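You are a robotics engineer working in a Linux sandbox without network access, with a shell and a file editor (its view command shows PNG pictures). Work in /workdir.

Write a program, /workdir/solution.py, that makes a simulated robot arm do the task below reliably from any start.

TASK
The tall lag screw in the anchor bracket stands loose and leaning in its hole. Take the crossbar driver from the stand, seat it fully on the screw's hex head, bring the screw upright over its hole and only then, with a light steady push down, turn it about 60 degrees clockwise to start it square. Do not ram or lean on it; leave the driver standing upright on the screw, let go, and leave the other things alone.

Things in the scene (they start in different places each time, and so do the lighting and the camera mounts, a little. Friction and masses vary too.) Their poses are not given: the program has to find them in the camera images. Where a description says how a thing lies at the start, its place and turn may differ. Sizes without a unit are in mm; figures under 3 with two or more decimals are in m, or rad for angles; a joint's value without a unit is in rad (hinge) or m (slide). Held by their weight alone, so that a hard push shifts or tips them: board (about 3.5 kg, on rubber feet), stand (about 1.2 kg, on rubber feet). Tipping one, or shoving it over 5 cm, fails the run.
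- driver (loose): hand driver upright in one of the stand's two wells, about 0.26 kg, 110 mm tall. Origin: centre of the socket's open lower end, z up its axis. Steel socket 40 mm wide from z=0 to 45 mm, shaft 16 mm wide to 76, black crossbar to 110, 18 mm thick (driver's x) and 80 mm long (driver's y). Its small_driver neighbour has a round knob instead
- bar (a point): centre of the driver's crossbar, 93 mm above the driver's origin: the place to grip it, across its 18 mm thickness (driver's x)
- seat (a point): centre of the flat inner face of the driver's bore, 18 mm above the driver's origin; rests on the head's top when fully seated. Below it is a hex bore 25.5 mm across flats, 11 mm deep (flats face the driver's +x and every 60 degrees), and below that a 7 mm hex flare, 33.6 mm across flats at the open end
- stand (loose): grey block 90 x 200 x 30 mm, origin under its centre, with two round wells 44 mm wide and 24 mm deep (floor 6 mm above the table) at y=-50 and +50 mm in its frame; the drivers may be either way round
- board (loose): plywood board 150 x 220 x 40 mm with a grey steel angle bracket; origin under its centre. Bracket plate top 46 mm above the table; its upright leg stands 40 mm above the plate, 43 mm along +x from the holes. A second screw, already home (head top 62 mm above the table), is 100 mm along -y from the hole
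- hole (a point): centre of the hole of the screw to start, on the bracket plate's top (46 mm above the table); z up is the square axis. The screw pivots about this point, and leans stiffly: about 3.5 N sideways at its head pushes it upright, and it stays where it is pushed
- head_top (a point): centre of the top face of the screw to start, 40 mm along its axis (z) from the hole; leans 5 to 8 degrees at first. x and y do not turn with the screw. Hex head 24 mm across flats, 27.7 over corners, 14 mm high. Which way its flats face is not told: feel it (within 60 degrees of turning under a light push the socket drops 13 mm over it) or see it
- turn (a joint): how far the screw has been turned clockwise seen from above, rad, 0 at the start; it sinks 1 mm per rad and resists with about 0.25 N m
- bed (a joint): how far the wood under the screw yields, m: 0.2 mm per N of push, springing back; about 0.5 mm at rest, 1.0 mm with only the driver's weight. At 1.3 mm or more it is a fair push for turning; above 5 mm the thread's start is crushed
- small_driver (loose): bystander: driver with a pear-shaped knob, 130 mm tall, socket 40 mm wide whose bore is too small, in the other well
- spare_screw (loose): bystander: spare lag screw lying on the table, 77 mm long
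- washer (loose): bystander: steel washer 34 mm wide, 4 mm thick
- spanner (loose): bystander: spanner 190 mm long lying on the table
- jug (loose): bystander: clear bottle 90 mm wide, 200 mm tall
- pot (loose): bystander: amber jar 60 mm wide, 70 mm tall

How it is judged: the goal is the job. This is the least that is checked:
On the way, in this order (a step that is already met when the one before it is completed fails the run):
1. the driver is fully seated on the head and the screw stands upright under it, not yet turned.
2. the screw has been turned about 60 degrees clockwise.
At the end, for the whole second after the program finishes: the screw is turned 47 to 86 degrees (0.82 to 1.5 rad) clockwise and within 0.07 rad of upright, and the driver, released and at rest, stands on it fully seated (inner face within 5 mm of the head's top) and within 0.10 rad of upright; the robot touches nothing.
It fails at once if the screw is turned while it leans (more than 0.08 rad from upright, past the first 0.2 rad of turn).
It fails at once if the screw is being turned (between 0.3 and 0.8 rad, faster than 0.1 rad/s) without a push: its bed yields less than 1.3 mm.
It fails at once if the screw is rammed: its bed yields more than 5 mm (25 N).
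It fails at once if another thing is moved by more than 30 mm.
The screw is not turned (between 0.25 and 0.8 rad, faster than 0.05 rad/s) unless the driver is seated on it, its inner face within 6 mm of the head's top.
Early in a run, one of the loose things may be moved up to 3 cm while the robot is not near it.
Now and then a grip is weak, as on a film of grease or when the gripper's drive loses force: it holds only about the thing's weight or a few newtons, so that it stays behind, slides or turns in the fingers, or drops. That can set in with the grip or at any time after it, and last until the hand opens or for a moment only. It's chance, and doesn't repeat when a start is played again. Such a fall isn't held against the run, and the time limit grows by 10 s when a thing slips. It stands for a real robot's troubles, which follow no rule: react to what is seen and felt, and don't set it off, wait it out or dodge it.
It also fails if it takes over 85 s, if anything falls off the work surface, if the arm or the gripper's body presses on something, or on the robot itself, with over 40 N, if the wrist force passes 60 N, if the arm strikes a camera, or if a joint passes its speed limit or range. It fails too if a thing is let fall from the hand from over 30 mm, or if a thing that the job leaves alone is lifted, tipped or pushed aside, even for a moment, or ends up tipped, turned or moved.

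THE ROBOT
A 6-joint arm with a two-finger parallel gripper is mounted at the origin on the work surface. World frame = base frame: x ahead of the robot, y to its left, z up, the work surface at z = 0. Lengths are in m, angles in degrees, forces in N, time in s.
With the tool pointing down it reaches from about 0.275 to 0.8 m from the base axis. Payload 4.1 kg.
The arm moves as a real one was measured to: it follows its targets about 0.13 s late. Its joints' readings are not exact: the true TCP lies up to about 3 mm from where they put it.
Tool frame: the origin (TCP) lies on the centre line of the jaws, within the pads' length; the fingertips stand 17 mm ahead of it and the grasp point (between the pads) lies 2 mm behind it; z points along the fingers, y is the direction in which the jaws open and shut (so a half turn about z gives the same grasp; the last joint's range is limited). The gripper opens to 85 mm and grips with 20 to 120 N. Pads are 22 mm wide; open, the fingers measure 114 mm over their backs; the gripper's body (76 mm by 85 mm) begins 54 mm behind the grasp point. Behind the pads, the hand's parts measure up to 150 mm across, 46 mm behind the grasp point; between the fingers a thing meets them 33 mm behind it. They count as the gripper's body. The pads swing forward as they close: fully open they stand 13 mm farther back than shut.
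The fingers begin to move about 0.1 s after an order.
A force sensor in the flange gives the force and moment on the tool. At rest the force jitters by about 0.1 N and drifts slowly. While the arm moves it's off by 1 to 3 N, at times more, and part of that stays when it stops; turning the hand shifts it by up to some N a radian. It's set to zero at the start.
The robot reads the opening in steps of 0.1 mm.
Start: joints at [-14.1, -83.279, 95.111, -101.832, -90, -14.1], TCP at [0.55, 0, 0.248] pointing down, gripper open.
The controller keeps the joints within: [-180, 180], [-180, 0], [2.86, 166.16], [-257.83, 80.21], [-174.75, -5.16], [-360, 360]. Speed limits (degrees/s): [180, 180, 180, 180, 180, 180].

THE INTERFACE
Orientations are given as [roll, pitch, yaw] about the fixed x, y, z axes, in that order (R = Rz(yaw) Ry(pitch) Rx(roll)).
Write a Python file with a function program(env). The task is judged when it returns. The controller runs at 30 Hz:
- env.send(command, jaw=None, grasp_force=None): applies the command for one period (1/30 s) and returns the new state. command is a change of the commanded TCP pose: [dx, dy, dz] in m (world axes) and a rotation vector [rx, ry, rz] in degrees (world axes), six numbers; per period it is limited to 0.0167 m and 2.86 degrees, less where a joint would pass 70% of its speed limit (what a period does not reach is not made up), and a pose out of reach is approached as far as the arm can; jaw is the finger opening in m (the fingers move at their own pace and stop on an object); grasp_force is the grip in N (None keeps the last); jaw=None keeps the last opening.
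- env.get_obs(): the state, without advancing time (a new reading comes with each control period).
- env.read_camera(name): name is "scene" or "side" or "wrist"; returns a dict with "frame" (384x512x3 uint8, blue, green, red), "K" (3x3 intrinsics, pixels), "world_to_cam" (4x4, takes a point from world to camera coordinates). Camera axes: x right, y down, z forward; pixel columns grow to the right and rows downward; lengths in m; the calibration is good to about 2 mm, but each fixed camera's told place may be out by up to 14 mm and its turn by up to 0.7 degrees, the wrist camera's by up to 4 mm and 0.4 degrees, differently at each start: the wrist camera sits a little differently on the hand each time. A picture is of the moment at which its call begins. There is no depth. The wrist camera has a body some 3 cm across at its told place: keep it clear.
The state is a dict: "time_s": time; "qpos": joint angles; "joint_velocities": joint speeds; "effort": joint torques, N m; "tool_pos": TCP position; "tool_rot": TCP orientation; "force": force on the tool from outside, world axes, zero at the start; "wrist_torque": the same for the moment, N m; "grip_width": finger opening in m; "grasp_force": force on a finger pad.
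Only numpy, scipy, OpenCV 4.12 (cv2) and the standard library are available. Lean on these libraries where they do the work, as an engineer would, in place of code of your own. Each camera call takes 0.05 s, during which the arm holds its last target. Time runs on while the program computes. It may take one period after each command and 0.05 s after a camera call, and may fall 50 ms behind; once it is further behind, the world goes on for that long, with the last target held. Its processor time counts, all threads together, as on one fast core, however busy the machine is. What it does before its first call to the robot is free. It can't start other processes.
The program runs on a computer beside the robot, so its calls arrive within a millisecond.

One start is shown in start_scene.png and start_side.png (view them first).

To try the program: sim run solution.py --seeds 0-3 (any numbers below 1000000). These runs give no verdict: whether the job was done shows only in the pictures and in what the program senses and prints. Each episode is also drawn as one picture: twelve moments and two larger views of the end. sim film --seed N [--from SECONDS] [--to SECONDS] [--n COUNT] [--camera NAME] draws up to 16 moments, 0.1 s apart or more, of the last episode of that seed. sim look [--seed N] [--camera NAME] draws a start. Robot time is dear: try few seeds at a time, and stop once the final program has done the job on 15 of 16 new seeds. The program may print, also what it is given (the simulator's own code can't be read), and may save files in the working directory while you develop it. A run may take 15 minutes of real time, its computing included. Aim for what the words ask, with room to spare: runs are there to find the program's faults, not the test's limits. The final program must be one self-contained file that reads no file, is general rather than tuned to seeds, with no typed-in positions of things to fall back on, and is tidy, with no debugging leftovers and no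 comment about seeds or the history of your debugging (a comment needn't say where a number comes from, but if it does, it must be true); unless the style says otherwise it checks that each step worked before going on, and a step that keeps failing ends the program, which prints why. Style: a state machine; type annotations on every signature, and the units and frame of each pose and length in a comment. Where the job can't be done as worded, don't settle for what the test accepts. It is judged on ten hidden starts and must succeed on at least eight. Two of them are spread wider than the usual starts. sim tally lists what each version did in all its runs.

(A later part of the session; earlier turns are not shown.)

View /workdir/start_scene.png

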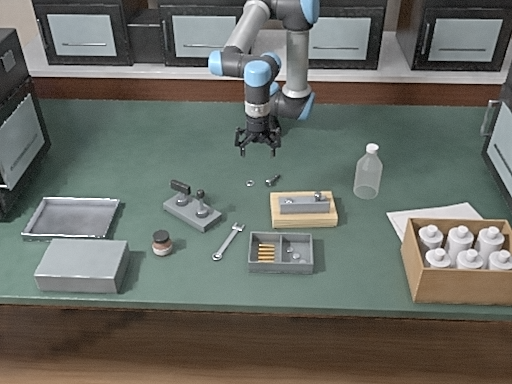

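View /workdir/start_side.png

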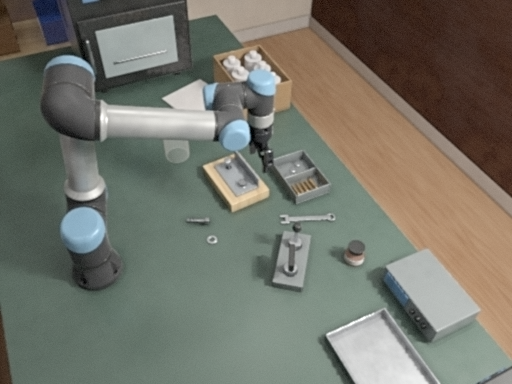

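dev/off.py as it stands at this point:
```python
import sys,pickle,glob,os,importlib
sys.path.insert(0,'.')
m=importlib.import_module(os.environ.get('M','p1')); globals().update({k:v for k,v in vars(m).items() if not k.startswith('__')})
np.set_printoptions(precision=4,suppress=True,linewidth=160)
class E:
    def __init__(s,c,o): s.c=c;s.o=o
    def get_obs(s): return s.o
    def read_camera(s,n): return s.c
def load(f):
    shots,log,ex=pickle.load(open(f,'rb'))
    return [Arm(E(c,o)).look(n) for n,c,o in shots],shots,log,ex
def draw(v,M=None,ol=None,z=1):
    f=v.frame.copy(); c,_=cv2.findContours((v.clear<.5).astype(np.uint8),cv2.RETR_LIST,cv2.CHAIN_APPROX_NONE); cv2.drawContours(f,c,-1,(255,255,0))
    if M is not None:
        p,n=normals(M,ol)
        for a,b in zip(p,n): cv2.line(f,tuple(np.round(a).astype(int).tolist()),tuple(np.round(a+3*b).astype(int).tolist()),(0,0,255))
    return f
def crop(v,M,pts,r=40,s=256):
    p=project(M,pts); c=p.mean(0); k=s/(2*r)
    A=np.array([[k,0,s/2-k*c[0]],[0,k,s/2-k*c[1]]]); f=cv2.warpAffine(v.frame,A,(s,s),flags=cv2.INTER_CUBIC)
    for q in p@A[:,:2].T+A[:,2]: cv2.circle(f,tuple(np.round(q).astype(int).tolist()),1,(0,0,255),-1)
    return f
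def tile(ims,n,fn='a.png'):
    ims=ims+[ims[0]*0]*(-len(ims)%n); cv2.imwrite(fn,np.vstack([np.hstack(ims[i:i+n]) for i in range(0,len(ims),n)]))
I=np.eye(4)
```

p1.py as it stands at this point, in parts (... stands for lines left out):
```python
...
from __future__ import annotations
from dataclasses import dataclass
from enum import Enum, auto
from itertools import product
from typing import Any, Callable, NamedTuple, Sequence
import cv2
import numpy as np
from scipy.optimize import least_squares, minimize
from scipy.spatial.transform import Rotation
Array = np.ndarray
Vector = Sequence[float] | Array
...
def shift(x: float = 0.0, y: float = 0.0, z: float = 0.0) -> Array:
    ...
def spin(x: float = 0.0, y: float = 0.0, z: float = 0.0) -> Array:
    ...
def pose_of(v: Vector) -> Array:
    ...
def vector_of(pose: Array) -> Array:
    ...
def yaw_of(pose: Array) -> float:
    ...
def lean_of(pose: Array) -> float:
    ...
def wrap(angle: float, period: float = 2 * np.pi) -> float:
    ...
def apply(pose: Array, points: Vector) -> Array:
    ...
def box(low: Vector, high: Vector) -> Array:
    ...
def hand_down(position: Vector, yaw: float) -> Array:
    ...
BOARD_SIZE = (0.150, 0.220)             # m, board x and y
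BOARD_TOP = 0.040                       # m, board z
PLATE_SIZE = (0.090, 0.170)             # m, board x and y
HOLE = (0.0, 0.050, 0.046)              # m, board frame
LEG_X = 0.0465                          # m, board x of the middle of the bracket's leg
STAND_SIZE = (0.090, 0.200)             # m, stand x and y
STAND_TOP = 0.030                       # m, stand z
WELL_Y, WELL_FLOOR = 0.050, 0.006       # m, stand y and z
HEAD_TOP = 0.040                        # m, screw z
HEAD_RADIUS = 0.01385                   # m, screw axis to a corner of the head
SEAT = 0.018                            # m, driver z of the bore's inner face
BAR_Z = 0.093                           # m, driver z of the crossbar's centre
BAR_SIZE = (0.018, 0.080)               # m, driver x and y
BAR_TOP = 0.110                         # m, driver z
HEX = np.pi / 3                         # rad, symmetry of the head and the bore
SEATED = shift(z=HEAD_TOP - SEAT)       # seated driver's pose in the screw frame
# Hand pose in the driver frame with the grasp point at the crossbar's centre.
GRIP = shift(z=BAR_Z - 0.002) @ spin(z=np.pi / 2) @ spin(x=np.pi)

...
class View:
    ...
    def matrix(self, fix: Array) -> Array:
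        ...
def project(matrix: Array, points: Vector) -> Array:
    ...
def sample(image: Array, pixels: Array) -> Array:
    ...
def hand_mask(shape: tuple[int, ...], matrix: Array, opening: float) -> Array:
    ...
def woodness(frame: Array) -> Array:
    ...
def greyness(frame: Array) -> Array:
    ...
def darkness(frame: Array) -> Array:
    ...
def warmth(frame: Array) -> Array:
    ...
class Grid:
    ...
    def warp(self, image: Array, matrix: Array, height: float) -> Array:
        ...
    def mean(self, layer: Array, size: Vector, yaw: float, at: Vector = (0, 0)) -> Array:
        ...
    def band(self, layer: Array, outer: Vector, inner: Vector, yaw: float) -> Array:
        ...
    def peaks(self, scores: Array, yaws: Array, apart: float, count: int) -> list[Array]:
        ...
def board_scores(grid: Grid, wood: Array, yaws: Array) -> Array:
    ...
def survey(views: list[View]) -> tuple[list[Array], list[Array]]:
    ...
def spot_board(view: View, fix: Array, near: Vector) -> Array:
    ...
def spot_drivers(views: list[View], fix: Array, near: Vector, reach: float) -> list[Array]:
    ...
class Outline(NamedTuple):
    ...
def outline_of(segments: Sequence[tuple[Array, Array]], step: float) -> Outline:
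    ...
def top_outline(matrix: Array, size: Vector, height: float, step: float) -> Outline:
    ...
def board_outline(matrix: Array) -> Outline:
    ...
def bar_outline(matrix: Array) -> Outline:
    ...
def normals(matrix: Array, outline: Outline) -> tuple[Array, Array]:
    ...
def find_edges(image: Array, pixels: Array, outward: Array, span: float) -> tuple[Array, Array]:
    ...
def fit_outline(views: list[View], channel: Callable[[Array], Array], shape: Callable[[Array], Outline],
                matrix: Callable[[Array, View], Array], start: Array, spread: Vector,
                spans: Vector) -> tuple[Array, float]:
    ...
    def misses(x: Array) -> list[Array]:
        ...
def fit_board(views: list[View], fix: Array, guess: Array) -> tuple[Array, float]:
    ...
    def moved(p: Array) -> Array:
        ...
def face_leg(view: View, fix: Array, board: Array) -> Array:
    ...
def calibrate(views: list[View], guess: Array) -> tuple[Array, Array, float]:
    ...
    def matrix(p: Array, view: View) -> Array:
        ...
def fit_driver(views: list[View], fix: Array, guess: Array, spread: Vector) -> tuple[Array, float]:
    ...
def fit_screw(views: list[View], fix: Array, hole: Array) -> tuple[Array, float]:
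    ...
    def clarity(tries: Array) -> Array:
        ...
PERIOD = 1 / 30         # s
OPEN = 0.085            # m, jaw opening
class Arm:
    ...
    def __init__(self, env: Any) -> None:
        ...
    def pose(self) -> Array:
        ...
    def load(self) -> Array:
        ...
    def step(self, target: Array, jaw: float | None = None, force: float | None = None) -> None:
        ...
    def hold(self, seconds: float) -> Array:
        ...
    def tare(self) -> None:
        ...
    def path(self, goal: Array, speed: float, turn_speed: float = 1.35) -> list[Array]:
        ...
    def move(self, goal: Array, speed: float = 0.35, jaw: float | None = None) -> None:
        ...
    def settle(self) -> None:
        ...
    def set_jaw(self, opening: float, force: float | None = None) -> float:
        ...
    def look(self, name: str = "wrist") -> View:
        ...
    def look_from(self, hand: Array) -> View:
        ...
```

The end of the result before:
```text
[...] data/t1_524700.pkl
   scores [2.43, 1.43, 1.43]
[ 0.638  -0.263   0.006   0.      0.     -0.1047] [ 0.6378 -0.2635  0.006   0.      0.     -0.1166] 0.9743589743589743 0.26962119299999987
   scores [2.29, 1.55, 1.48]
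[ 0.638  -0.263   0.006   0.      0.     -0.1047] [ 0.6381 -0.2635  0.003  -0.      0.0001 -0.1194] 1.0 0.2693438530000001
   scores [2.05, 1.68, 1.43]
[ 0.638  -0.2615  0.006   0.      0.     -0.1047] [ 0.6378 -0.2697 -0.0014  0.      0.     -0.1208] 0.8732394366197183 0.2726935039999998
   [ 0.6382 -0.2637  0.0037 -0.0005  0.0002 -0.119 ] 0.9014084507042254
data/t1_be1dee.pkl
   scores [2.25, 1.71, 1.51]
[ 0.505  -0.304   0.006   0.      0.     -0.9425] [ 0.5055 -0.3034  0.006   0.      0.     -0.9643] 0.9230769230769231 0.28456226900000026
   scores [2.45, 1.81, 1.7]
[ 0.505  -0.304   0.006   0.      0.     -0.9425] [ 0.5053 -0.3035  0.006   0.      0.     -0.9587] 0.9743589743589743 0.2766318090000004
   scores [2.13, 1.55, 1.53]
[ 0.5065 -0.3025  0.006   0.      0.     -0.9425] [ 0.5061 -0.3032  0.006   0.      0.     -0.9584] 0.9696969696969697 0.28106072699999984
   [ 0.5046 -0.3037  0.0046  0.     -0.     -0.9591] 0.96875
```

```bash
cd /workdir; cat > dev/o3.py <<'E'
from off import *
for f in sorted(glob.glob('data/t1_*')):
    V,*_=load(f); B,S=survey(V[:2]); print(f)
    b,sh=fit_board([V[3]],I,spot_board(V[3],I,B[0])); b=face_leg(V[3],I,b)
    b,fix,sh=calibrate(V[3:6],b)
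    d=spot_drivers([V[6]],fix,[*S[0][:2],WELL_FLOOR],.11)[0]
    for pw in (0,1,2):
        ch=darkness if pw==0 else (lambda fr:-(cv2.cvtColor(fr,cv2.COLOR_BGR2GRAY).astype(np.float32)/120)**pw/pw)
        p,sh=fit_outline(V[6:9],ch,bar_outline,lambda p,v:v.matrix(fix)@d@pose_of(p[:6])@np.diag([1+p[6]/.018,1+p[7]/.08,1,1]),np.zeros(8),[.01,.01,.01,.001,.001,.1,.01,.01],[10,5,3,2])
        print(pw,vector_of(d@pose_of(p[:6])),p[6:],sh)
E
python3 dev/o3.py
```

```text
data/t1_22db51.pkl
0 [ 0.5859 -0.1812  0.0036  0.0001  0.     -0.0731] [-0.0006 -0.0005] 0.9154929577464789
1 [ 0.5859 -0.1812  0.0035  0.0001  0.     -0.0733] [-0.0006 -0.0004] 0.9295774647887324
2 [ 0.586  -0.1812  0.0032  0.0001  0.     -0.0726] [-0.0003  0.    ] 0.9154929577464789
data/t1_524700.pkl
0 [ 0.6382 -0.2634  0.0083  0.      0.     -0.1193] [-0.0009 -0.002 ] 0.9014084507042254
1 [ 0.6382 -0.2634  0.0095 -0.      0.     -0.1191] [-0.0009 -0.0025] 0.8873239436619719
2 [ 0.6382 -0.2635  0.0089  0.      0.     -0.1199] [-0.0006 -0.002 ] 0.8873239436619719
data/t1_be1dee.pkl
0 [ 0.5048 -0.3037  0.005   0.     -0.     -0.9603] [ 0.0001 -0.    ] 0.9230769230769231
1 [ 0.5047 -0.3037  0.0047  0.     -0.     -0.9597] [0.0002 0.0001] 0.9487179487179487
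2 [ 0.5046 -0.3037  0.0046  0.     -0.     -0.959 ] [0.0002 0.0001] 0.9487179487179487
```

```bash
cd /workdir; python3 - <<'E'
s=open('p1.py').read()
s=s.replace("BAR_SIZE = (0.018, 0.080)               # m, driver x and y","BAR_SIZE = (0.0174, 0.0794)             # m, driver x and y of the top, inside its rounded edges")
open('p1.py','w').write(s)
E
cat > p2.py <<'E'


# ---------------------------------------------------------------------------- the job

GRIP_FORCE = 110.0              # N
BAR_GRIP = (0.014, 0.021)       # m, jaw openings at which the crossbar lies flat between the pads
CLEAR_Z = 0.26                  # m, world z of the hand at which it clears the bottle
CARRY_Z = 0.150                 # m, world z of the socket at which it clears the small driver
SEAT_PUSH, TURN_PUSH = 5.0, 8.0     # N, on top of the driver's weight
GIVE = 0.0002                   # m/N, the bed's yield
SINK = 0.001                    # m/rad, the screw's lead
PLAY = np.radians(7)            # rad, each way, of the bore on the head
TURN = np.radians(62)           # rad, the turn aimed for
TURN_SPEED = 0.3                # rad/s
UPRIGHT = 0.025                 # rad, the most lean at which the screw is turned


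class State(Enum):
    SURVEY = auto()
    FIND_BOARD = auto()
    MEASURE_SCREW = auto()
    FIND_DRIVER = auto()
    PICK = auto()
    CARRY = auto()
    SEAT = auto()
    RIGHT = auto()
    TURN = auto()
    INSPECT = auto()
    REGRIP = auto()
    DONE = auto()


class StepFailed(Exception):
    """A step's check failed; the job goes on from the given state."""

    def __init__(self, reason: str, resume: State) -> None:
        super().__init__(reason)
        self.resume = resume


class Job:
    """The state machine: one method per state, which returns the next state."""

    def __init__(self, env: Any) -> None:
        self.arm = Arm(env)
        self.boards: list[Array] = []       # [x, y (m, world), yaw]: places still to look at
        self.stands: list[Array] = []
        self.fix = np.eye(4)                # true wrist camera pose in the told one's frame
        self.board = np.eye(4)              # board pose
        self.screw = np.eye(4)              # screw pose at the start, in the hole's frame
        self.driver = np.eye(4)             # driver pose when last seen or let go
        self.grip = GRIP                    # hand pose in the held driver's frame
        self.bite = 0.0                     # rad, driver yaw at which the unturned screw begins to turn

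    def run(self) -> None:
        """Step through the states until the job is done or a step keeps failing."""
        state, failures = State.SURVEY, dict.fromkeys(State, 0)
        while state is not State.DONE:
            try:
                state = getattr(self, state.name.lower())()
            except StepFailed as failure:
                failures[state] += 1
                self.say(f"{state.name} failed: {failure}")
                if failures[state] > 3:
                    self.say(f"giving up: {state.name} keeps failing")
                    return
                state = failure.resume

    def say(self, text: str) -> None:
        """Print a line with the time."""
        print(f"{self.arm.state['time_s']:5.1f} s  {text}")

    def hole(self) -> Array:
        """The hole's pose, with the board's axes."""
        return self.board @ shift(*HOLE)

    def held(self) -> Array:
        """The held driver's commanded pose."""
        return self.arm.target @ np.linalg.inv(self.grip)

    def rise(self, height: float) -> None:
        """Go straight up to a height (m, world z of the hand) if below it."""
        if self.arm.target[2, 3] < height - 0.005:
            self.arm.move(shift(z=height - self.arm.target[2, 3]) @ self.arm.target)

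    def look_over(self, place: Vector) -> View:
        """A picture from high above a place (m, world x and y)."""
        self.rise(CLEAR_Z)
        yaw = float(np.arctan2(place[1], place[0]))
        radius = float(np.clip(np.hypot(*place[:2]) - 0.04, 0.30, 0.74))
        return self.arm.look_from(hand_down([radius * np.cos(yaw), radius * np.sin(yaw), CLEAR_Z], 0.0))

    def refit_board(self, view: View) -> Array | None:
        """The board's pose in a picture, if it is at or near its last place."""
        board, share = fit_board([view], self.fix, self.board)
        if share < 0.8:
            rough = spot_board(view, self.fix, self.board[:2, 3])
            yaw = wrap(yaw_of(rough) - yaw_of(self.board), np.pi)
            rough = shift(*(rough - self.board)[:2, 3]) @ self.board @ spin(z=yaw)
            board, share = max((board, share), fit_board([view], self.fix, rough), key=lambda fit: fit[1])
        self.dbg('refit',vector_of(board),share)
        return board if share > 0.6 else None

    def follow_board(self, view: View) -> bool:
        """Update the board's pose if a picture shows that it has moved, and tell whether it has."""
        board = self.refit_board(view)
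        if board is None:
            return False
        moved = np.linalg.norm((apply(board, HOLE) - apply(self.board, HOLE))[:2]) > 0.0015
        if moved:
            self.say("the board has moved")
            self.board = board
        return bool(moved)

    def dbg(self,*a): print(f"{self.arm.state['time_s']:5.1f} s    ",*a)

    def survey(self) -> State:
        """Find the board and the stand roughly with the fixed cameras."""
        self.boards, self.stands = survey([self.arm.look("scene"), self.arm.look("side")])
        return State.FIND_BOARD

    def find_board(self) -> State:
        """Confirm the board from above and tell which end holds the tall screw."""
        view = self.look_over(self.boards[0])
        board, share = fit_board([view], self.fix, spot_board(view, self.fix, self.boards[0]))
        if share < 0.6:
            self.boards.append(self.boards.pop(0))
            raise StepFailed("no board here", State.FIND_BOARD)
        self.board = face_leg(view, self.fix, board)
        self.boards[0] = self.board[:2, 3]
        return State.MEASURE_SCREW

    def measure_screw(self) -> State:
        """Swing the camera around the screw: this gives its mount, the hole and the head."""
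        views = []
        for yaw in (0.0, 1.3, -1.3):
            if not views:
                self.arm.move(hand_down([*self.hole()[:2, 3], CLEAR_Z - 0.02], yaw))
            views.append(self.arm.look_from(hand_down([*self.hole()[:2, 3], 0.16], yaw)))
            if len(views) == 1:
                self.follow_board(views[0])
        board, fix, share = calibrate(views, self.board)
        self.dbg('cal',vector_of(board),vector_of(fix),share)
        if share < 0.7 or np.linalg.norm(fix[:3, 3]) > 0.009:
            raise StepFailed("the pictures of the board disagree", State.FIND_BOARD)
        self.board, self.fix = board, fix
        self.screw, clarity = fit_screw(views, fix, self.hole())
        if clarity < 0.45:
            raise StepFailed("the screw's head is not where it should be", State.FIND_BOARD)
        self.say(f"the screw leans {np.degrees(lean_of(self.screw)):.1f} degrees"); self.dbg(vector_of(self.screw),clarity)
        return State.FIND_DRIVER

    def measure_driver(self, guess: Array, spread: Vector) -> tuple[Array, float, View]:
        """Driver pose, share of its outline found and the last picture; ends above the crossbar."""
        above = hand_down(apply(guess, [0, 0, BAR_TOP + 0.045]), yaw_of(guess @ GRIP))
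        views = [self.arm.look_from(above @ shift(x=-0.055))]
        guess = fit_driver(views, self.fix, guess, spread)[0]
        views.append(self.arm.look_from(above))
        return *fit_driver(views, self.fix, guess, spread), views[0]

    def find_driver(self) -> State:
        """Tell the crossbar driver from its neighbour and measure it from close by."""
        view = self.look_over(self.stands[0])
        spread = [0.01, 0.01, 0.0005, 0.001, 0.001, 0.1]
        fits = [fit_driver([view], self.fix, rough, spread)
                for rough in spot_drivers([view], self.fix, [*self.stands[0][:2], WELL_FLOOR], 0.12)]
        self.dbg([(vector_of(d),s) for d,s in fits])
        driver = next((pose for pose, share in fits if share > 0.7), None)
        if driver is None:
            self.stands.append(self.stands.pop(0))
            raise StepFailed("no crossbar here", State.FIND_DRIVER)
        if abs(yaw_of(driver @ GRIP)) > np.pi / 2:
            driver = driver @ spin(z=np.pi)
        self.driver, share, _ = self.measure_driver(driver, spread)
        self.dbg('driver',vector_of(self.driver),share)
        if share < 0.65 or abs(self.driver[2, 3] - WELL_FLOOR) > 0.008:
            raise StepFailed("the crossbar is not where it was seen", State.FIND_DRIVER)
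        return State.PICK

    def grasp(self, resume: State) -> None:
        """Come down around the crossbar and close on it."""
        arm = self.arm
        self.grip = GRIP
        arm.move(self.driver @ shift(z=0.04) @ GRIP, jaw=0.05)
        arm.tare()
        for pose in arm.path(self.driver @ GRIP, 0.08):
            arm.step(pose)
            if arm.load()[2] > 6:
                self.let_go()
                raise StepFailed("the fingers met something", resume)
        arm.hold(0.2)
        arm.tare()
        opening = arm.set_jaw(0.0, GRIP_FORCE)
        self.dbg('grasp',opening,arm.state['grasp_force'],arm.hold(.2))
        if not BAR_GRIP[0] < opening < BAR_GRIP[1]:
            self.let_go()
            raise StepFailed(f"the fingers stopped at {opening * 1000:.0f} mm", resume)

    def let_go(self) -> None:
        """Open the hand and draw it back clear of the crossbar."""
        self.arm.step(self.arm.target, jaw=OPEN)
        self.arm.hold(0.45)
        self.arm.move(self.arm.target @ shift(z=-0.06), 0.2)

    def pick(self) -> State:
        """Take the driver and lift it out of its well."""
        arm = self.arm
        self.grasp(State.FIND_DRIVER)
        arm.look()
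        arm.move(shift(z=0.015) @ arm.target, 0.08)
        arm.hold(.2)
        arm.look()
        self.dbg('lift',arm.hold(.1),arm.state['grip_width'],arm.state['grasp_force'])
        return State.CARRY

    def seat_pose(self) -> Array:
        """The driver's pose when seated on the leaning screw, at the yaw nearest its own."""
        seated = self.hole() @ self.screw @ SEATED
        poses = [seated @ spin(z=k * HEX) for k in range(6)]
        wanted = float(np.clip(yaw_of(self.arm.target), -0.6, 1.6))
        return min(poses, key=lambda pose: abs(wrap(yaw_of(pose @ GRIP) - wanted)))

    def carry(self) -> State:
        """Bring the driver over the screw, on its axis."""
        arm = self.arm
        self.rise(CARRY_Z + GRIP[2, 3])
        hover = self.seat_pose() @ shift(z=SEAT + 0.02) @ self.grip
        arm.move(shift(z=arm.target[2, 3] - hover[2, 3]) @ hover)
        view = arm.look_from(hover)
        self.dbg('hover',arm.hold(.1),arm.state['grip_width'],arm.state['grasp_force'])
        if arm.state['grip_width']<.01: raise StepFailed('lost',State.DONE)
        if self.follow_board(view):
            arm.move(self.seat_pose() @ shift(z=SEAT + 0.02) @ self.grip)
        return State.SEAT

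    def yielding(self, push: float) -> float:
        """How far (m) to advance this period to bring the push toward a value (N)."""
        return float(np.clip((push - self.arm.load()[2]) * GIVE * 2.5, -0.01, 0.004)) * PERIOD

    def seat(self) -> State:
        """Lower the socket over the head until it rests there with a light push."""
        arm = self.arm
        seated = self.seat_pose()
        arm.move(seated @ shift(z=SEAT + 0.005) @ self.grip, 0.05)
        arm.hold(0.2)
        arm.tare()
        gap = SEAT + 0.005
        for _ in range(round(6 / PERIOD)):
            free = arm.load()[2] < 2.5
            gap -= 0.012 * PERIOD if free else self.yielding(SEAT_PUSH + 3.5)
            arm.step(seated @ shift(z=gap) @ self.grip)
            if arm.load()[2] > SEAT_PUSH + 2.5 or gap < -0.01:
                break
        self.dbg('seat gap',gap,arm.hold(.3)); arm.look()
        if gap > 0.004:
            raise StepFailed("not seated", State.DONE)
        self.bite = yaw_of(seated) - PLAY
        return State.RIGHT

    def right(self) -> State:
        """Swing the driver, and the screw in it, upright about the hole."""
        arm, hole = self.arm, self.hole()
        start = np.linalg.inv(hole) @ arm.target
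        tilt = vector_of(np.linalg.inv(hole) @ self.held())[3:5]
        lean = float(np.linalg.norm(tilt))
        swing = -tilt * (1 + 0.02 / lean)
        down = 0.0
        for s in np.r_[0.5 - 0.5 * np.cos(np.linspace(0, np.pi, 45)), np.ones(8)]:
            down += self.yielding(SEAT_PUSH)
            arm.step(shift(z=-down) @ hole @ spin(*(s * swing)) @ start)
        self.dbg('right',down,arm.hold(.1))
        arm.move(shift(z=-down + GIVE * SEAT_PUSH / 2) @ hole @ spin(*-tilt) @ start)
        self.dbg('right2',arm.hold(.2))
        return State.INSPECT

    def turned(self) -> float:
        """How far (rad, clockwise) the screw has been turned, going by the driver's yaw."""
        return max(0.0, wrap(self.bite - yaw_of(self.driver)))

    def inspect(self) -> State:
        """Let go: the free driver stands along the screw, so its crossbar shows lean and turn."""
        self.driver = self.held()
        self.let_go()
        driver, share, view = self.measure_driver(self.driver, [0.01, 0.01, 0.002, 0.002, 0.002, 0.1])
        self.follow_board(view)
        hole = self.hole()
        axis = apply(np.linalg.inv(hole) @ driver, [0, 0, BAR_TOP])
        gap = np.linalg.norm(axis) - (HEAD_TOP - SEAT + BAR_TOP)
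        self.dbg('inspect',axis,gap,share,yaw_of(driver),yaw_of(self.driver))
        if share < 0.6 or abs(gap) > 0.006:
            raise StepFailed("the driver is not seen on the screw", State.DONE)
        tilt = np.array([-axis[1], axis[0]]) / np.linalg.norm(axis)
        self.driver = hole @ spin(*tilt) @ spin(z=yaw_of(driver) - yaw_of(hole)) @ SEATED
        lean = lean_of(spin(*tilt))
        self.say(f"lean {np.degrees(lean):.1f} degrees, turned {np.degrees(self.turned()):.0f} degrees")
        return State.DONE if self.turned() > TURN - 0.15 else State.REGRIP

    def regrip(self) -> State:
        """Take hold of the driver as it stands on the screw."""
        self.grasp(State.INSPECT)
        return State.RIGHT if lean_of(np.linalg.inv(self.hole()) @ self.driver) > UPRIGHT else State.TURN

    def turn(self) -> State:
        """Push down lightly and turn clockwise about the hole's axis."""
        arm, hole = self.arm, self.hole()
        start = np.linalg.inv(hole) @ arm.target
        down = angle = 0.0
        for _ in range(round(2.5 / PERIOD)):
            down += self.yielding(TURN_PUSH)
            arm.step(shift(z=-down) @ hole @ start)
            if arm.load()[2] > TURN_PUSH - 0.7:
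                break
        self.dbg('pushed',down,arm.load())
        goal = TURN - wrap(self.bite - yaw_of(self.driver))
        i=0
        while angle < goal:
            step = TURN_SPEED * PERIOD * min(1.0, 0.2 + 15 * min(angle, goal - angle))
            angle += step
            down += self.yielding(TURN_PUSH) + SINK * step
            arm.step(shift(z=-down) @ hole @ spin(z=-angle) @ start)
            i+=1
            if i%10==0: self.dbg(round(np.degrees(angle),1),round(down,4),arm.load(),arm.state['grip_width'],round(arm.state['grasp_force']))
            if arm.load()[2] < 3: break
        arm.hold(0.3)
        arm.move(shift(z=GIVE * TURN_PUSH) @ arm.target)
        return State.INSPECT


def program(env: Any) -> None:
    """Do the job."""
    Job(env).run()
E
cat > dev/tail.py <<'E'

def program(env):
    np.set_printoptions(precision=4,suppress=True,linewidth=200)
    env=Rec(env); j=Job(env)
    try: j.run()
    finally: env.save('r',dict(fix=j.fix,board=j.board,screw=j.screw,driver=j.driver))
E
cat p1.py p2.py dev/rec.py dev/tail.py > dev/run.py; time sim run dev/run.py --seeds 1,11
```

```text
seed 1: stopped at 95.01 s: out of time (95.01 s, 1.02 s of it while the program computed)
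  peaks (forces smoothed over 0.04 s; joint_speed as a share of its limit): {'wrist_N': 10.04, 'joint_speed': 0.56}
  printed:
      3.2 s     refit [ 0.5208  0.2283  0.0011  0.      0.     -0.3893] 0.9903846153846154
      3.2 s  the board has moved
      8.7 s     cal [ 0.5231  0.2248  0.0002 -0.0026 -0.0024 -0.3869] [ 0.0034 -0.0011  0.0002  0.0044  0.0007 -0.002 ] 0.9902912621359223
      8.7 s  the screw leans 7.3 degrees
      8.7 s     [ 0.      0.      0.     -0.0003 -0.1272  0.7905] 0.9083803296089172
     11.4 s     [(array([ 0.5161, -0.0822,  0.006 ,  0.    ,  0.    ,  0.1093]), 1.0), (array([ 0.5511, -0.2089,  0.006 ,  0.    ,  0.    , -1.428 ]), 0.6956521739130435), (array([ 0.4984, -0.0988,  0.006 , -0.    , -0.    ,  0.145 ]), 0.38461538461538464)]
     14.6 s     driver [ 0.5164 -0.0818  0.0046 -0.0002 -0.     -3.0434] 0.9859154929577465
     17.0 s     grasp 0.016871999999999998 107.0266056060791 [-0.5886  0.1282  2.2588  0.0827  0.1924 -0.018 ]
     17.7 s     lift [ 0.1834  0.7437 -3.9721  0.025  -0.0059 -0.0009] 0.016871999999999998 107.182856798172
     20.7 s     hover [ 5.1893 -0.9948 -2.5254  0.1249  0.2386  0.0782] 0.016871999999999998 107.19284176826477
     20.7 s     refit [ 0.5233  0.2248  0.0006 -0.0026 -0.0024 -0.3876] 0.9506172839506173
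     24.4 s     seat gap -0.0038112272244823814 [-2.569  -0.2602  7.7403 -0.1767  0.6478 -0.0627]
     26.3 s     right -0.0007682308596686936 [-0.7807  0.3311  4.9431  0.1708  0.1768 -0.0158]
     26.7 s     right2 [ 0.1138  0.0379  3.3797  0.0785 -0.1825 -0.0039]
     29.2 s     refit [ 0.5234  0.2252  0.0005 -0.0026 -0.0024 -0.3875] 0.9504132231404959
     29.2 s     inspect [-0.0028  0.0013  0.1303] -0.0016325450639500527 1.0 -1.6804407157005798 -1.6907984683640782
     29.2 s  lean 1.4 degrees, turned 0 degrees
     31.6 s     grasp 0.016724 107.11406707763672 [-0.1109 -0.4799  0.7574 -0.0719  0.0742 -0.0141]
     32.5 s     pushed 0.0019077676750908455 [-2.0684 -0.7503  7.3073 -0.2697  0.5074 -0.0336]
     32.8 s     2.3 0.0021 [-1.9665 -0.7268  7.3349 -0.198   0.4753  0.0056] 0.016724 108
     33.2 s     7.9 0.0022 [-3.6297 -0.8551  8.6038 -0.2492  0.9863  0.0092] 0.016724 108
     33.5 s     13.6 0.0023 [-4.949  -1.1192  8.563  -0.211   1.2535  0.2001] 0.016724 108
     33.8 s     19.4 0.0023 [-5.1931 -0.4418  8.4582 -0.1778  1.238   0.2037] 0.016724 108
     34.2 s     25.1 0.0024 [-5.5722 -1.3691  7.9184 -0.1305  1.2362  0.197 ] 0.016724 108
     34.5 s     30.8 0.0024 [-5.1975 -0.9723  8.0866 -0.0885  1.2191  0.204 ] 0.016724 108
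     34.8 s     36.6 0.0025 [-5.7987 -1.7964  7.8624 -0.0412  1.182   0.2211] 0.016724 108
     35.2 s     42.3 0.0026 [-6.2348 -1.5507  8.351  -0.033   1.1426  0.2206] 0.016724 108
     35.5 s     48.0 0.0026 [-6.3437 -1.4524  8.5077  0.0005  1.1373  0.2206] 0.016724 108
     35.8 s     53.7 0.0027 [-7.0514  0.3523  7.6479  0.0489  1.0984  0.2167] 0.016724 108
     36.2 s     59.5 0.0028 [-7.9    -0.6383  7.8399  0.0617  1.0507  0.2209] 0.016724 108
     36.5 s     65.2 0.0029 [-7.6407 -0.7574  7.3169  0.0962  1.0282  0.2426] 0.016724 108
     36.8 s     69.3 0.003 [-8.0506 -0.4497  7.5884  0.115   0.9055  0.2126] 0.016724 108
     39.9 s     refit [ 0.5237  0.2249  0.0006 -0.0026 -0.0024 -0.3872] 0.9666666666666667
     39.9 s     inspect [-0.0025  0.0014  0.128 ] -0.003924115577327358 0.9743589743589743 -2.639445173080591 -2.89838222163222
     39.9 s  lean 1.3 degrees, turned 47 degrees
     42.4 s     grasp 0.016724 107.14019179344177 [ 0.3374 -0.0365  0.9278 -0.0122  0.0145  0.0006]
     43.9 s     pushed 0.002407134570950922 [-1.7051 -1.1533  7.4073 -0.247   0.6844  0.0002]
     44.2 s     2.3 0.0025 [-1.0315  0.0552  7.8737 -0.1031  0.4365  0.0089] 0.016724 108
     44.5 s     7.9 0.0026 [-0.9682 -1.1378  7.9671 -0.2236  0.5131  0.0246] 0.016724 108
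     44.9 s     13.3 0.0027 [-2.4659 -2.351   9.2123 -0.5429  0.9091  0.1172] 0.016724 108
     48.0 s     refit [ 0.5236  0.2249  0.0006 -0.0026 -0.0024 -0.3878] 0.9444444444444444
     48.0 s     inspect [-0.0028  0.0015  0.1282] -0.0037632072105794334 0.9743589743589743 -2.64626541128389 -2.898137390916599
     48.0 s  lean 1.4 degrees, turned 48 degrees
     50.5 s     grasp 0.016724 107.13961958885193 [-0.2559  0.0134  1.2094 -0.03    0.0584 -0.0052]
     51.8 s     pushed 0.002113599708719591 [-1.9078 -0.2501  7.7263 -0.2404  0.6376 -0.0168]
     52.2 s     2.3 0.0023 [-2.0961  0.4615  7.6346 -0.0861  0.4276  0.0039] 0.016724 108
     52.5 s     7.9 0.0025 [-2.8178  0.2455  8.2802 -0.2455  0.4597  0.013 ] 0.016724 108
     52.8 s     13.2 0.0025 [-3.4928 -0.0006  8.1778 -0.5176  0.8185  0.1102] 0.016724 108
     56.0 s     refit [ 0.5236  0.2249  0.0007 -0.0026 -0.0024 -0.3877] 0.9555555555555556
     56.0 s     inspect [-0.0029  0.0013  0.1282] -0.003758248691475119 0.9565217391304348 -2.6193466789536135 -2.897508142203113
     56.0 s  lean 1.4 degrees, turned 46 degrees
     58.5 s     grasp 0.016724 107.13941931724548 [-0.3336 -0.3477  0.9812 -0.0734  0.1444 -0.0003]
     60.2 s     pushed 0.002451338824930047 [-2.6467 -1.4378  7.492  -0.3102  0.8091 -0.0307]
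     60.6 s     2.3 0.0026 [-1.8461 -1.5178  7.0503 -0.1167  0.5169 -0.0037] 0.016724 108
     60.9 s     7.9 0.0026 [-1.3078 -0.5055  7.7281 -0.0857  0.2752  0.0099] 0.016724 108
     61.2 s     13.6 0.0027 [-3.3895 -1.8514  8.0878 -0.5209  0.7908  0.0403] 0.016724 108
     64.5 s     refit [ 0.5237  0.2249  0.0007 -0.0026 -0.0024 -0.3877] 0.9555555555555556
     64.5 s     inspect [-0.0029  0.0012  0.1283] -0.0036537921521783423 0.9565217391304348 -2.6157127600304637 -2.898111337721452
     64.5 s  lean 1.4 degrees, turned 46 degrees
     67.0 s     grasp 0.016724 107.14094638824463 [-0.7709  0.0346  0.7407 -0.0644  0.1429 -0.0076]
     68.2 s     pushed 0.002021558232219745 [-2.5364 -0.2135  7.5142 -0.2796  0.6976 -0.0187]
     68.5 s     2.3 0.0022 [-1.6847  0.2904  7.5583 -0.1019  0.4366  0.0033] 0.016724 108
     68.9 s     7.9 0.0023 [-2.1234  0.2478  8.4446 -0.0139  0.167   0.0038] 0.016724 108
     69.2 s     13.6 0.0023 [-3.7097 -0.124   8.4429 -0.4745  0.6993  0.0053] 0.016724 108
     72.4 s     refit [ 0.5236  0.2248  0.0007 -0.0026 -0.0024 -0.3874] 0.9555555555555556
     72.4 s     inspect [-0.0029  0.0013  0.1282] -0.003712525398506056 0.9565217391304348 -2.6225995248159286 -2.897386153454854
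     72.4 s  lean 1.4 degrees, turned 46 degrees
     74.9 s     grasp 0.016724 107.13809967041016 [-0.3818 -0.4983  0.4025 -0.0631  0.0999 -0.0095]
     77.4 s     pushed 0.009126082238353476 [-0.6349 -0.4538  0.4816 -0.0699  0.1058 -0.0212]
     80.4 s     refit [ 0.5236  0.225   0.0005 -0.0026 -0.0024 -0.3875] 0.9381443298969072
     80.4 s     inspect [-0.003   0.0012  0.1289] -0.0031072073464397387 0.9577464788732394 -2.618915106513003 -2.6245050151256355
     80.4 s  lean 1.5 degrees, turned 46 degrees
     82.8 s     grasp 0.016724 107.12974548339844 [-0.3484 -0.2406  0.468  -0.0576  0.1366  0.001 ]
     84.7 s     right 0.001401792038255092 [-1.56    1.0874  5.1119  0.2886  0.3536 -0.0028]
     85.0 s     right2 [ 0.3038  0.0949  3.4252  0.0531 -0.0374  0.0039]
     87.5 s     refit [ 0.5236  0.225   0.0007 -0.0026 -0.0024 -0.3878] 0.96
     87.5 s     inspect [-0.0013  0.0013  0.1282] -0.0038329193776954484 0.9487179487179487 -2.616733902316118 -2.6189162117039704
     87.5 s  lean 0.8 degrees, turned 46 degrees
     89.9 s     grasp 0.016724 107.12205290794373 [ 0.1713  0.087   0.7256  0.0253 -0.0145  0.0004]
     91.1 s     pushed 0.0022583991261665363 [-1.8975 -0.4382  7.3334 -0.1828  0.6001 -0.0091]
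     91.5 s     2.3 0.0023 [-0.9397 -0.0487  7.7292 -0.1185  0.4154  0.0146] 0.016724 108
     91.8 s     7.9 0.0025 [-1.4764 -0.7776  8.7695 -0.1993  0.4894  0.0302] 0.016724 108
     92.1 s     13.6 0.0025 [-2.9975 -0.7041  8.1927 -0.1659  1.0699  0.0501] 0.016724 108
    saved dfd365
seed 11: stopped at 85.00 s: out of time (85.0 s, 0.97 s of it while the program computed)
  peaks (forces smoothed over 0.04 s; joint_speed as a share of its limit): {'wrist_N': 9.44, 'joint_speed': 0.49}
  printed:
      3.4 s     refit [ 0.44    0.2497 -0.0011  0.      0.      0.3763] 1.0
      3.4 s  the board has moved
      8.8 s     cal [ 0.4434  0.2512 -0.0004 -0.0017 -0.0002  0.3748] [-0.0002 -0.0022 -0.0018  0.0028 -0.0044  0.0011] 1.0
      8.8 s  the screw leans 5.7 degrees
      8.8 s     [ 0.      0.      0.      0.0092 -0.099   0.0696] 0.8720057010650635
     12.2 s     [(array([ 0.5044, -0.3038,  0.0062, -0.    ,  0.    , -0.9621]), 0.9577464788732394), (array([ 0.6016, -0.2094,  0.0062, -0.    ,  0.    ,  0.8557]), 0.5869565217391305), (array([ 0.5988, -0.2584,  0.0059, -0.    ,  0.    , -0.7416]), 0.782608695652174)]
     14.4 s     driver [ 0.5041 -0.3034  0.005  -0.      0.0001 -0.9593] 0.9859154929577465
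     16.8 s     grasp 0.016871999999999998 107.07065463066101 [-0.3425  0.1603  1.5335  0.1555  0.1865 -0.0206]
     17.4 s     lift [-0.2432 -0.4143 -4.3345 -0.0119  0.0081  0.0062] 0.016871999999999998 107.18515276908875
     21.6 s     hover [ 0.1719 -0.1739 -2.6251 -0.0892  0.2021 -0.0014] 0.016871999999999998 107.19566702842712
     21.6 s     refit [ 0.4435  0.2511  0.0004 -0.0017 -0.0002  0.3742] 0.9736842105263158
     25.1 s     seat gap -0.0032127502526704764 [-2.6991 -1.7228  7.9059 -0.2543  0.4809 -0.0007]
     27.1 s     right -0.0010233279096964097 [-1.6833 -1.7967  5.2013 -0.3394  0.2653 -0.0071]
     27.4 s     right2 [-0.2486 -0.8774  3.5383 -0.1642 -0.1043 -0.01  ]
     29.9 s     refit [ 0.4435  0.251   0.0002 -0.0017 -0.0002  0.3741] 0.9649122807017544
     29.9 s     inspect [-0.0018 -0.0001  0.129 ] -0.002987101349440524 0.9871794871794872 -0.6110743773857844 -0.6027535787172944
     29.9 s  lean 0.8 degrees, turned 0 degrees
     32.3 s     grasp 0.016724 107.11792588233948 [ 0.1948 -0.2508  0.7336 -0.0393  0.0569  0.0023]
     33.5 s     pushed 0.001860098508848454 [-1.3685 -0.4213  7.4337 -0.1824  0.5688 -0.0095]
     33.8 s     2.3 0.002 [-0.9735 -0.6967  7.4592 -0.115   0.3884  0.026 ] 0.016724 108
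     34.1 s     7.9 0.0021 [-1.9259 -2.0763  7.9258 -0.4566  0.7186  0.0211] 0.016724 108
     34.5 s     13.6 0.0021 [-2.8535 -2.0472  9.1673 -0.5925  0.9426  0.2185] 0.016724 108
     34.8 s     19.4 0.0021 [-1.9904 -1.6089  8.8609 -0.5876  0.9418  0.2624] 0.016724 108
     35.1 s     25.1 0.0021 [-3.5274 -1.4459  8.4501 -0.5746  0.9362  0.2965] 0.016724 108
     35.5 s     30.8 0.0022 [-3.3367 -2.4948  8.9367 -0.5501  0.9299  0.3144] 0.016724 108
     35.8 s     36.6 0.0022 [-3.0436 -2.603   9.9293 -0.5332  0.9573  0.3218] 0.016724 108
     36.1 s     42.3 0.0022 [-3.6499 -3.3996  7.4293 -0.5026  0.9502  0.3386] 0.016724 108
     36.5 s     48.0 0.0023 [-3.9568 -2.7173  8.5929 -0.4979  0.9415  0.3493] 0.016724 108
     36.8 s     53.7 0.0023 [-3.6558 -4.093   7.7825 -0.4584  0.9443  0.3784] 0.016724 108
     37.1 s     59.5 0.0024 [-4.1789 -2.7311  9.3232 -0.4315  0.9588  0.3944] 0.016724 108
     37.5 s     65.2 0.0023 [-3.4637 -1.7119  8.3132 -0.3999  0.9381  0.4129] 0.016724 108
     37.8 s     68.6 0.0023 [-3.8453 -2.1756  8.4819 -0.3704  0.9255  0.4214] 0.016724 108
     40.8 s     refit [ 0.4435  0.2511  0.     -0.0017 -0.0002  0.3744] 0.9603960396039604
     40.8 s     inspect [-0.0018  0.0001  0.1289] -0.0031297907279647097 1.0 -1.4960953504822618 -1.809943636676549
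     40.8 s  lean 0.8 degrees, turned 44 degrees
     43.3 s     grasp 0.016724 107.12221384048462 [-0.3002  0.0286  0.9002 -0.0258  0.0713  0.0012]
     44.4 s     pushed 0.0019014902575925981 [-2.3619 -0.412   7.4847 -0.2585  0.5317  0.0006]
     44.7 s     2.3 0.002 [-1.271  -0.4523  7.4557 -0.0871  0.3628  0.0122] 0.016724 108
     45.0 s     7.9 0.0023 [-1.3392 -0.5416  7.7513 -0.0088  0.0937  0.0195] 0.016724 108
     45.4 s     13.6 0.0023 [-2.0908 -1.6319  8.7147 -0.402   0.4226  0.0459] 0.016724 108
     45.7 s     17.6 0.0023 [-2.3381 -1.5891  8.026  -0.4334  0.3896  0.3484] 0.016724 108
     48.7 s     refit [ 0.4435  0.2511  0.0001 -0.0017 -0.0002  0.3739] 0.9504950495049505
     48.7 s     inspect [-0.002   0.0001  0.1289] -0.0030397652536333086 1.0 -1.4931662325812343 -1.8109071379550656
     48.7 s  lean 0.9 degrees, turned 44 degrees
     51.3 s     grasp 0.016724 107.12365508079529 [-0.5331 -0.044   0.6289 -0.0388  0.0736 -0.0023]
     52.4 s     pushed 0.0019640510426556647 [-1.6489 -0.5945  7.4288 -0.2915  0.5414 -0.003 ]
     52.7 s     2.3 0.0022 [-1.3023 -0.1012  6.8499 -0.1028  0.3684  0.0136] 0.016724 108
     53.0 s     7.9 0.0023 [-1.1334  0.2316  7.6857 -0.0126  0.0981  0.008 ] 0.016724 108
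     53.4 s     13.6 0.0023 [-2.2841 -0.5411  9.3243 -0.4084  0.3383  0.025 ] 0.016724 108
     53.7 s     17.7 0.0022 [-1.5501 -0.6086  9.0861 -0.4469  0.3159  0.3332] 0.016724 108
     56.7 s     refit [ 0.4435  0.251  -0.     -0.0017 -0.0002  0.3735] 0.9504950495049505
     56.7 s     inspect [-0.002   0.0002  0.129 ] -0.0030291602190352374 1.0 -1.5016521417348185 -1.8103293847348236
     56.7 s  lean 0.9 degrees, turned 44 degrees
     59.2 s     grasp 0.016724 107.12262153625488 [-0.5338 -0.224   0.9991 -0.0254  0.0699  0.0001]
     60.4 s     pushed 0.0019266836938023404 [-1.6554 -0.7548  7.3566 -0.2641  0.5406 -0.0076]
     60.8 s     2.3 0.0021 [-1.1846  0.5076  7.2621 -0.0834  0.3501  0.0105] 0.016724 108
     61.1 s     7.9 0.0022 [-0.7209  0.5869  7.764  -0.009   0.0888  0.0235] 0.016724 108
     61.4 s     13.6 0.0023 [-1.24   -0.8335  8.646  -0.4425  0.3175  0.0528] 0.016724 108
     61.8 s     17.4 0.0022 [-2.0589 -1.5752  8.8989 -0.4844  0.2992  0.3498] 0.016724 108
     64.7 s     refit [ 0.4435  0.2511  0.     -0.0017 -0.0002  0.3741] 0.9504950495049505
     64.7 s     inspect [-0.002   0.0002  0.129 ] -0.003012924761019803 1.0 -1.502314284675363 -1.8100323047453908
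     64.7 s  lean 0.9 degrees, turned 44 degrees
     67.3 s     grasp 0.016724 107.12332606315613 [-0.0527  0.0481  0.9115 -0.0191  0.0711 -0.0019]
     68.3 s     pushed 0.0018325622508525447 [-0.3962 -0.7621  7.3613 -0.243   0.5136 -0.0046]
     68.6 s     2.3 0.002 [-0.6021 -0.3755  7.0325 -0.0837  0.3487 -0.0009] 0.016724 108
     69.0 s     7.9 0.0022 [ 0.2521 -0.7955  7.7022 -0.0149  0.0929  0.0058] 0.016724 108
     69.3 s     13.6 0.0023 [-0.7043 -1.8375  7.3774 -0.447   0.3333  0.0395] 0.016724 108
     69.6 s     17.4 0.0024 [-1.2497 -2.105   8.4804 -0.4984  0.3359  0.3439] 0.016724 108
     72.6 s     refit [ 0.4434  0.2511  0.0002 -0.0017 -0.0002  0.3742] 0.9603960396039604
     72.6 s     inspect [-0.0019  0.      0.129 ] -0.002997275406525557 1.0 -1.4828541122077332 -1.8101625701156092
     72.6 s  lean 0.9 degrees, turned 43 degrees
     75.2 s     grasp 0.016724 107.12160229682922 [-0.3843  0.2466  0.8927 -0.0589  0.073   0.0008]
     76.2 s     pushed 0.0017411428693031793 [-1.4288 -0.5728  7.5385 -0.2782  0.4846  0.004 ]
     76.5 s     2.3 0.0019 [-0.876   0.427   6.6146 -0.0825  0.3127  0.013 ] 0.016724 108
     76.8 s     7.9 0.0021 [-1.1489  0.5994  7.0121 -0.0181  0.0979  0.0292] 0.016724 108
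     77.2 s     13.6 0.0022 [-0.9307  0.6758  8.7615 -0.3424  0.3113  0.0373] 0.016724 108
     77.5 s     18.1 0.0022 [-0.9376 -0.1564  8.5356 -0.4051  0.3684  0.3076] 0.016724 108
     80.5 s     refit [ 0.4435  0.251   0.0001 -0.0017 -0.0002  0.3744] 0.9504950495049505
     80.5 s     inspect [-0.002   0.0002  0.129 ] -0.002979544944921725 1.0 -1.4982016060548402 -1.8102675215227222
     80.5 s  lean 0.9 degrees, turned 44 degrees
     83.1 s     grasp 0.016724 107.124263048172 [ 0.0362  0.0697  0.7135 -0.0114  0.067  -0.0037]
     84.2 s     pushed 0.0019746977513514907 [-1.2069 -0.7734  7.44   -0.266   0.5424  0.0043]
     84.5 s     2.3 0.0021 [-0.6369 -0.3029  7.714  -0.0869  0.3578  0.0164] 0.016724 108
     84.8 s     7.9 0.0022 [-0.425   0.1982  7.5288 -0.0093  0.0989 -0.0016] 0.016724 108
    saved be1dee
seed 1 drawn, picture: /workdir/pics/film_30_1.png
seed 11 drawn, picture: /workdir/pics/film_30_11.png
2 run

real	2m29.553s
user	0m0.019s
sys	0m0.008s
```

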